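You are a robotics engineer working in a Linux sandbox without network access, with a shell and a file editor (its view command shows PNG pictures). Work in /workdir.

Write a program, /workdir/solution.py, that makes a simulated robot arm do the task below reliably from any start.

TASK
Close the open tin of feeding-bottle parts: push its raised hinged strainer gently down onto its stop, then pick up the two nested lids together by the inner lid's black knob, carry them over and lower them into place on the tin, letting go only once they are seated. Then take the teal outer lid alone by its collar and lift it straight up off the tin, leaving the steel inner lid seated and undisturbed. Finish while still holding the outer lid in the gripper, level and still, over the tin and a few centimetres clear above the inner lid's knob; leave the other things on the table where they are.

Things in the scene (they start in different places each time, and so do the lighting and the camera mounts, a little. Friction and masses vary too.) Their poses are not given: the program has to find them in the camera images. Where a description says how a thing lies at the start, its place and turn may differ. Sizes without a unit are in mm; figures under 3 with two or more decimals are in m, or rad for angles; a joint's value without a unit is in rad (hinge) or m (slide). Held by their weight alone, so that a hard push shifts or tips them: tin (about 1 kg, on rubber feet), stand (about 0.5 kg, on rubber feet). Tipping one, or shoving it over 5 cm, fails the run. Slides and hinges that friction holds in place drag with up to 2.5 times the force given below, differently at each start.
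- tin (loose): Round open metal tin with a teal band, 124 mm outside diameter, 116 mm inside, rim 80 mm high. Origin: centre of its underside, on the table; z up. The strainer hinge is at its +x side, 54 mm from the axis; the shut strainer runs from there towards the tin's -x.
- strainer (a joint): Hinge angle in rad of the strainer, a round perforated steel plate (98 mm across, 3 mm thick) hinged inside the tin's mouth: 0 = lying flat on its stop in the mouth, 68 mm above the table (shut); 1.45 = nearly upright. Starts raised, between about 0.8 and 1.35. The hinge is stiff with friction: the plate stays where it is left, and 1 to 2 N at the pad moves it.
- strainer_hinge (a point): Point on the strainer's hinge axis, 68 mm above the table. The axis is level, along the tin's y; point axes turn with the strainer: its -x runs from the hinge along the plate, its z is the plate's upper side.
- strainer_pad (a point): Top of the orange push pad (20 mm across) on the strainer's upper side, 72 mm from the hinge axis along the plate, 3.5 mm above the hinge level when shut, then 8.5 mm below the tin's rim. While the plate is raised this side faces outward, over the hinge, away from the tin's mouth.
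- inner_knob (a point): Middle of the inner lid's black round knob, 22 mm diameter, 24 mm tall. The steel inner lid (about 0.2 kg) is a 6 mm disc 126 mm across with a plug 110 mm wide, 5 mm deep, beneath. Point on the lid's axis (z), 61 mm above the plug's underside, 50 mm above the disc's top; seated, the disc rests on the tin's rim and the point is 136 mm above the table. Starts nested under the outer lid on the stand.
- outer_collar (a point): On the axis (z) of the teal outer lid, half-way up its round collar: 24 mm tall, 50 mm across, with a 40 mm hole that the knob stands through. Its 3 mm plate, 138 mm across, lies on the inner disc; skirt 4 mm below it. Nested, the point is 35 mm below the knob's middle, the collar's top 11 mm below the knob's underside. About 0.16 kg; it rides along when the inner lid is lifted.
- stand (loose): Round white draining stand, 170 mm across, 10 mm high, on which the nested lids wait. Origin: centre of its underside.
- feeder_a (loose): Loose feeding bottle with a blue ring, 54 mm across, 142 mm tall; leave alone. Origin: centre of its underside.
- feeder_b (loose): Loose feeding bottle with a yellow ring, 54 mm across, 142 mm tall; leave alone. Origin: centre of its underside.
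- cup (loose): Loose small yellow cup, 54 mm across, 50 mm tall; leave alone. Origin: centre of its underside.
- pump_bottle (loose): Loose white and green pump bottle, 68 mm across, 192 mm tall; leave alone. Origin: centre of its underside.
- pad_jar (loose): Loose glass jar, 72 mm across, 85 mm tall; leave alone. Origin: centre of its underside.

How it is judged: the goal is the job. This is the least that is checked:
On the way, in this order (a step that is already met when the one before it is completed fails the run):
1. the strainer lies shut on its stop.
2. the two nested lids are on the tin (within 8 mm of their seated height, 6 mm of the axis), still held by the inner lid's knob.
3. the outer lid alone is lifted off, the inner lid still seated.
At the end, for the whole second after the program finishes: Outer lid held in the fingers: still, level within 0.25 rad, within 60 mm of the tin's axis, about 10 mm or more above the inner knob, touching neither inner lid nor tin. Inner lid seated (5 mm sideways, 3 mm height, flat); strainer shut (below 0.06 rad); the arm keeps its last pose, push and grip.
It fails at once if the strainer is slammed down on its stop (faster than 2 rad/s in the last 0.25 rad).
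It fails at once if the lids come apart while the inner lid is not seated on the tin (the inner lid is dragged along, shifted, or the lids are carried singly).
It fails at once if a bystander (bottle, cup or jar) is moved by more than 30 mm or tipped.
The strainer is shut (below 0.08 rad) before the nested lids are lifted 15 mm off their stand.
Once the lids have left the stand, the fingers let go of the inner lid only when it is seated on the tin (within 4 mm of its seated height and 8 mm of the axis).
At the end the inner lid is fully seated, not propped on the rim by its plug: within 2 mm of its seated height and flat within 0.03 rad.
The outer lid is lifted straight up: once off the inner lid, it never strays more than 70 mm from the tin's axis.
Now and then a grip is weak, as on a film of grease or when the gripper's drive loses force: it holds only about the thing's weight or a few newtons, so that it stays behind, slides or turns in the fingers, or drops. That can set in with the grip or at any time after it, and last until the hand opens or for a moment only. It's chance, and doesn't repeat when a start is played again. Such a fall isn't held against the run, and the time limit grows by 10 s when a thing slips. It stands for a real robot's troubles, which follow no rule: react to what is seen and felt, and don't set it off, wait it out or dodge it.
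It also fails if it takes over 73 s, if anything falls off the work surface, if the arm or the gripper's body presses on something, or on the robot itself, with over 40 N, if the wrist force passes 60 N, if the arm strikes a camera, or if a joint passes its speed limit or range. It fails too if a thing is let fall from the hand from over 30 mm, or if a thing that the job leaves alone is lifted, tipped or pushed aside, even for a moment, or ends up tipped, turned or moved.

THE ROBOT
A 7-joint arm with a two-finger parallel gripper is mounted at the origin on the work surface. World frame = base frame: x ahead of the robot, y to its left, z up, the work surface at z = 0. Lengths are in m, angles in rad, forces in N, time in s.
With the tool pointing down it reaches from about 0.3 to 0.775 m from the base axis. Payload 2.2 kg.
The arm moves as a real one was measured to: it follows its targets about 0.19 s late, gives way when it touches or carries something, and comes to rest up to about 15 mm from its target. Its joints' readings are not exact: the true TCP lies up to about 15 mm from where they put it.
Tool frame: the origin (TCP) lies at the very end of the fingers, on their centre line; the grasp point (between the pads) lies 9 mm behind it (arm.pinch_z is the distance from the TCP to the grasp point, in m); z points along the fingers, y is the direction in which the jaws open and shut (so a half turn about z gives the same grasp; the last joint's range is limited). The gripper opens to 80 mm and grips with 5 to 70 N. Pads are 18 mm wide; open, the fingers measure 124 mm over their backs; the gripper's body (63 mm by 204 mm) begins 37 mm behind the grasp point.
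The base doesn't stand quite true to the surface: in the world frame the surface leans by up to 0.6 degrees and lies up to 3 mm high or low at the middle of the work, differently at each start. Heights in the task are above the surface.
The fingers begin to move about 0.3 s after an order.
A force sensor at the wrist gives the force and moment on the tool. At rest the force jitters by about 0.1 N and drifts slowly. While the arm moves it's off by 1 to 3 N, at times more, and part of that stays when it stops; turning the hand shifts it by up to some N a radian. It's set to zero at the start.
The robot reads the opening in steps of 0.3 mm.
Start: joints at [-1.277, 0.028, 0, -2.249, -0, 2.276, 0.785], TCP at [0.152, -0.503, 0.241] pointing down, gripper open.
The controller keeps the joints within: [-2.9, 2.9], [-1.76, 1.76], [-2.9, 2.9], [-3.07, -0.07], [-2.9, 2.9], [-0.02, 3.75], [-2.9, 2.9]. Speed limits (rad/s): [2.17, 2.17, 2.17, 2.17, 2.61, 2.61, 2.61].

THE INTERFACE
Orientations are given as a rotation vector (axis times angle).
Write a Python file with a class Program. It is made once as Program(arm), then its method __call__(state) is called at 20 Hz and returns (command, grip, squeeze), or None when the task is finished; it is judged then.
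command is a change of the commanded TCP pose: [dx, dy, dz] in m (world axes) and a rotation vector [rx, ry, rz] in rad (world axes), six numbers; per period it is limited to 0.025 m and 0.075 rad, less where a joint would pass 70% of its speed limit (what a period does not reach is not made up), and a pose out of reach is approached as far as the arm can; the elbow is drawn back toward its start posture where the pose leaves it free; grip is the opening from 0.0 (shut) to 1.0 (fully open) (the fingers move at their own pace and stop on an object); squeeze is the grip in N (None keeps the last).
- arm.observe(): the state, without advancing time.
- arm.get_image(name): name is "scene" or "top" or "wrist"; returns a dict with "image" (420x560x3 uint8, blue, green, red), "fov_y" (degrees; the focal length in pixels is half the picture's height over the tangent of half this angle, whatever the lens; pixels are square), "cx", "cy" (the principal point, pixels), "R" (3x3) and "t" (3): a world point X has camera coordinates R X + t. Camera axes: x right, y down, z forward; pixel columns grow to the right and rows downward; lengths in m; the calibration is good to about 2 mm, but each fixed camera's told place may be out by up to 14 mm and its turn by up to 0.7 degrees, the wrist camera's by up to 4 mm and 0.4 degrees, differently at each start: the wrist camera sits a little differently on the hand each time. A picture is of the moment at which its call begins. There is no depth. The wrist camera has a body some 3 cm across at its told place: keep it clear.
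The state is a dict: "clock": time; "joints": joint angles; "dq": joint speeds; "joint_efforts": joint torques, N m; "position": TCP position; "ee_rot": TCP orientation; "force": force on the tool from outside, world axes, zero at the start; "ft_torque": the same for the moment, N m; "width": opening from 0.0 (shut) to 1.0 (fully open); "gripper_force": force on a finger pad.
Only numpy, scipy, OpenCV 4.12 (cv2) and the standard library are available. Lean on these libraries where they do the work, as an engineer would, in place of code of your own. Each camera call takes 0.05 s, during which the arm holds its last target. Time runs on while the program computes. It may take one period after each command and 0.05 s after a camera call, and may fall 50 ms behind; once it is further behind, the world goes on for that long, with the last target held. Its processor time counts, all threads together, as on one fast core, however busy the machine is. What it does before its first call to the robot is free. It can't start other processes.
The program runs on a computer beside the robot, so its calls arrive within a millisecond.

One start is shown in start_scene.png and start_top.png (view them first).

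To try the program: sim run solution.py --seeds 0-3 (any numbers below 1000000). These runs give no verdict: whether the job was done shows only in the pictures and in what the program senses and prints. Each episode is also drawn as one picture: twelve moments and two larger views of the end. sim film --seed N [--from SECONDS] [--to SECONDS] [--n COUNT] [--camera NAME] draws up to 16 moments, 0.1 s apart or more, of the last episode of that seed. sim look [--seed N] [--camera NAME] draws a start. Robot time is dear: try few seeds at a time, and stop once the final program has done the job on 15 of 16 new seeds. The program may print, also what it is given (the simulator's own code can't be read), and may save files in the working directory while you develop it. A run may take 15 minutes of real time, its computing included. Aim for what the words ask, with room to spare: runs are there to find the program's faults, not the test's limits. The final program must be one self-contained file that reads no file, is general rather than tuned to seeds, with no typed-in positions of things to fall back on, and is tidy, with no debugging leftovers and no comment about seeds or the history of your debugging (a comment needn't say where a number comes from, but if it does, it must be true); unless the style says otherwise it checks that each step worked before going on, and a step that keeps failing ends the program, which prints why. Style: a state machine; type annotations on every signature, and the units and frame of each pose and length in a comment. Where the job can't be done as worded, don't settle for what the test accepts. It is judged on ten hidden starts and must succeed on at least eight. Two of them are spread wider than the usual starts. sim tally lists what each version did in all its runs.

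```bash
cd /workdir; ls -la; sim --help; nproc; python3 -c "import cv2, scipy, numpy; print(cv2.__version__, scipy.__version__, numpy.__version__)"
```

View /workdir/start_scene.png

View /workdir/start_top.png

```text
total 644
drwxr-xr-x  3 agent agent   4096 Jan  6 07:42 .
drwxr-xr-x 23 root  root    4096 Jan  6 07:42 ..
drwxr-xr-x  2 agent agent   4096 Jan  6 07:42 pics
-rw-r--r--  1 agent agent 323678 Jan  1  1970 start_scene.png
-rw-r--r--  1 agent agent 319138 Jan  1  1970 start_top.png
usage: sim [-h] {run,look,film,tally} ...

positional arguments:
  {run,look,film,tally}

options:
  -h, --help            show this help message and exit
4
4.12.0 1.16.1 2.3.5
```

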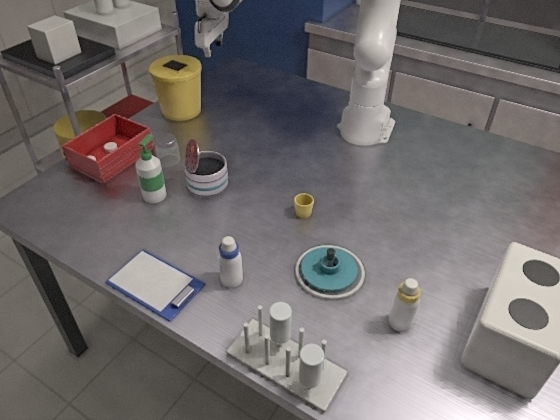

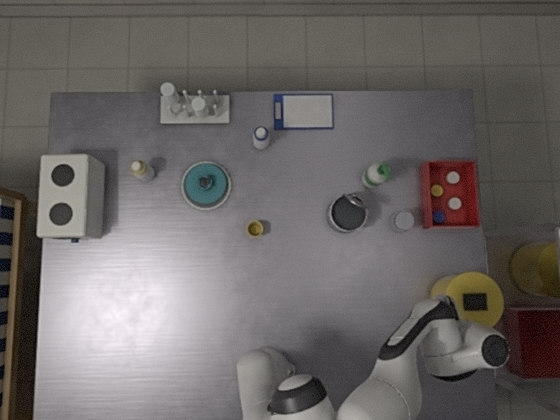

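```bash
cd /workdir; for c in run look film tally; do sim $c --help; done; ls pics; sim tally
```

```text
usage: sim run [-h] [--seeds SEEDS] [--film] program

positional arguments:
  program

options:
  -h, --help     show this help message and exit
  --seeds SEEDS
  --film
usage: sim look [-h] [--seed SEED] [--camera CAMERA]

options:
  -h, --help       show this help message and exit
  --seed SEED
  --camera CAMERA
usage: sim film [-h] [--seed SEED] [--from START] [--to STOP] [--n N]
                [--camera CAMERA]

options:
  -h, --help       show this help message and exit
  --seed SEED
  --from START
  --to STOP
  --n N
  --camera CAMERA
usage: sim tally [-h] [program]

positional arguments:
  program

options:
  -h, --help  show this help message and exit
no runs yet
```

```bash
cd /workdir; for s in 0 1 2 3 4 5 6 7; do sim look --seed $s --camera top; done; sim look --seed 0 --camera wrist; sim look --seed 1; ls pics
```

```text
picture: /workdir/pics/look_1.png
picture: /workdir/pics/look_2.png
picture: /workdir/pics/look_3.png
picture: /workdir/pics/look_4.png
picture: /workdir/pics/look_5.png
picture: /workdir/pics/look_6.png
picture: /workdir/pics/look_7.png
picture: /workdir/pics/look_8.png
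picture: /workdir/pics/look_9.png
picture: /workdir/pics/look_10.png
look_1.png
look_10.png
look_2.png
look_3.png
look_4.png
look_5.png
look_6.png
look_7.png
look_8.png
look_9.png
```

```bash
cd /workdir; python3 -c "
import cv2,numpy as np
ims=[cv2.imread(f'pics/look_{i}.png') for i in range(1,11)]
print([i.shape for i in ims])
ims=[cv2.resize(i,(560,420)) for i in ims[:9]]
cv2.imwrite('m.png',np.vstack([np.hstack(ims[i:i+3]) for i in (0,3,6)]))"
```

View /workdir/m.png

```text
[(420, 560, 3), (420, 560, 3), (420, 560, 3), (420, 560, 3), (420, 560, 3), (420, 560, 3), (420, 560, 3), (420, 560, 3), (420, 560, 3), (420, 560, 3)]
```

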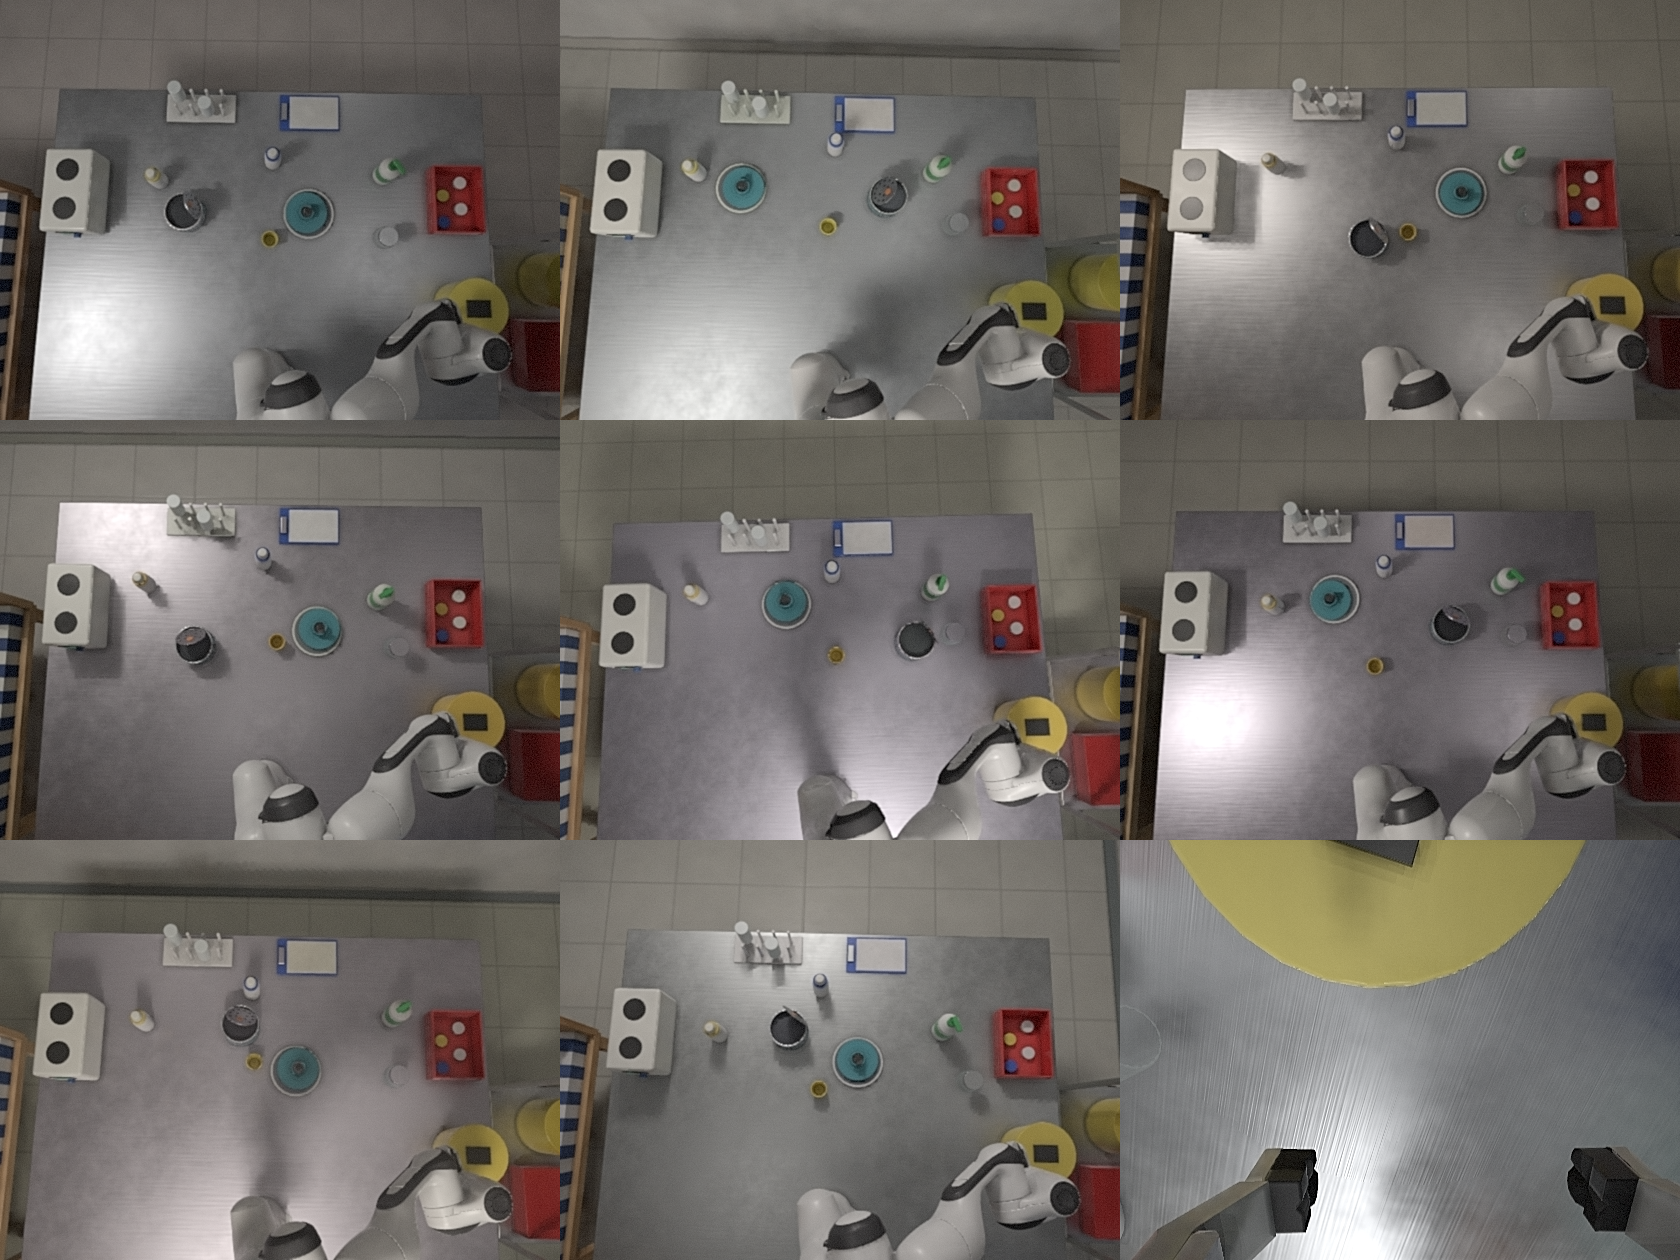

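```bash
cd /workdir; mkdir -p dev data; cat > dev/grab.py <<'E'
import pickle,time,os,numpy as np
class Program:
    def __init__(s,arm): s.arm=arm
    def __call__(s,st):
        d={n:s.arm.get_image(n) for n in('top','scene','wrist')}
        d['st']=st
        k=len(os.listdir('/workdir/data'))
        pickle.dump(d,open(f'/workdir/data/g_{time.time():.3f}.pkl','wb'))
        np.set_printoptions(precision=4,suppress=True)
        print(st, s.arm.pinch_z, [a for a in dir(s.arm) if a[0]!='_'])
        for n in('top','scene','wrist'):
            c=d[n];R=np.array(c['R']);print(n,{k:v for k,v in c.items() if k!='image'},-R.T@np.array(c['t']))
        return None
E
sim run dev/grab.py --seeds 0-1; ls data pics
```

```text
seed 0: ran (1.45 s)
  peaks (forces smoothed over 0.04 s; joint_speed as a share of its limit): {'wrist_N': 0.06, 'joint_speed': 0.0}
  printed:
    {'clock': 0.0, 'joints': array([-1.2771,  0.0266,  0.0001, -2.2481,  0.    ,  2.2765,  0.7854]), 'dq': array([-0.0029, -0.0013, -0.0021, -0.0002,  0.0013,  0.0043,  0.0008]), 'joint_efforts': array([ -0.0584, -28.7603,  -0.0078,  20.7174,   0.4739,   2.2132,
            -0.0342]), 'position': array([ 0.1522, -0.5029,  0.242 ]), 'ee_rot': array([ 2.5219, -1.8717,  0.0022]), 'force': array([0., 0., 0.]), 'ft_torque': array([-0.0019, -0.0012, -0.0029]), 'gripper_force': 0.0, 'width': 0.9994285714285716} 0.0088 ['PlanningError', 'get_image', 'observe', 'pinch_z']
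    top {'fov_y': 49.486629887060964, 'cx': 273.38021920125215, 'cy': 198.4259893198296, 'R': array([[ 0.0053, -1.    , -0.0054],
           [-0.9886, -0.0044, -0.1504],
           [ 0.1504,  0.0061, -0.9886]]), 't': array([-0.0229,  0.56  ,  1.4796])} [ 0.3313 -0.0295  1.5468]
    scene {'fov_y': 46.522736559001586, 'cx': 272.2122460849377, 'cy': 203.76461660940618, 'R': array([[-0.5281,  0.849 ,  0.0183],
           [ 0.561 ,  0.365 , -0.743 ],
           [-0.6375, -0.3821, -0.6691]]), 't': array([ 0.2981, -0.214 ,  1.6966])} [1.359  0.4733 0.9707]
    wrist {'fov_y': 63.7305231189307, 'cx': 278.53011980088445, 'cy': 210.15960025456033, 'R': array([[-0.9573, -0.2891,  0.0002],
           [-0.2751,  0.9111,  0.307 ],
           [-0.089 ,  0.2939, -0.9517]]), 't': array([0.0117, 0.4604, 0.5012])} [ 0.1824 -0.5634  0.3356]
seed 1: ran (1.45 s)
  peaks (forces smoothed over 0.04 s; joint_speed as a share of its limit): {'wrist_N': 0.09, 'joint_speed': 0.0}
  printed:
    {'clock': 0.0, 'joints': array([-1.2771,  0.0266,  0.0001, -2.2481,  0.    ,  2.2765,  0.7854]), 'dq': array([-0.0024,  0.0007,  0.0027,  0.003 ,  0.0017,  0.0015,  0.0009]), 'joint_efforts': array([  0.2335, -28.8282,   0.2774,  20.6914,   0.477 ,   2.2095,
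            -0.035 ]), 'position': array([ 0.1521, -0.5029,  0.242 ]), 'ee_rot': array([ 2.5218, -1.8718,  0.0022]), 'force': array([0., 0., 0.]), 'ft_torque': array([ 0.0028, -0.0065,  0.0019]), 'gripper_force': 0.0, 'width': 0.9994285714285716} 0.0088 ['PlanningError', 'get_image', 'observe', 'pinch_z']
    top {'fov_y': 49.486629887060964, 'cx': 273.38021920125215, 'cy': 198.4259893198296, 'R': array([[ 0.0146, -0.9998,  0.0156],
           [-0.989 , -0.0168, -0.1471],
           [ 0.1474, -0.0133, -0.989 ]]), 't': array([-0.025 ,  0.5533,  1.4556])} [0.3331 0.0037 1.5214]
    scene {'fov_y': 46.522736559001586, 'cx': 272.2122460849377, 'cy': 203.76461660940618, 'R': array([[-0.5513,  0.8342, -0.0093],
           [ 0.5689,  0.3678, -0.7356],
           [-0.6102, -0.4108, -0.6774]]), 't': array([ 0.3366, -0.2556,  1.6771])} [1.3544 0.5023 0.9512]
    wrist {'fov_y': 63.7305231189307, 'cx': 278.53011980088445, 'cy': 210.15960025456033, 'R': array([[-0.9573, -0.289 ,  0.0002],
           [-0.275 ,  0.9111,  0.307 ],
           [-0.089 ,  0.2939, -0.9517]]), 't': array([0.0117, 0.4604, 0.5012])} [ 0.1824 -0.5634  0.3356]
2 run
data:
g_1799221489.375.pkl
g_1799221489.416.pkl

pics:
look_1.png
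look_10.png
look_2.png
look_3.png
look_4.png
look_5.png
look_6.png
look_7.png
look_8.png
look_9.png
```

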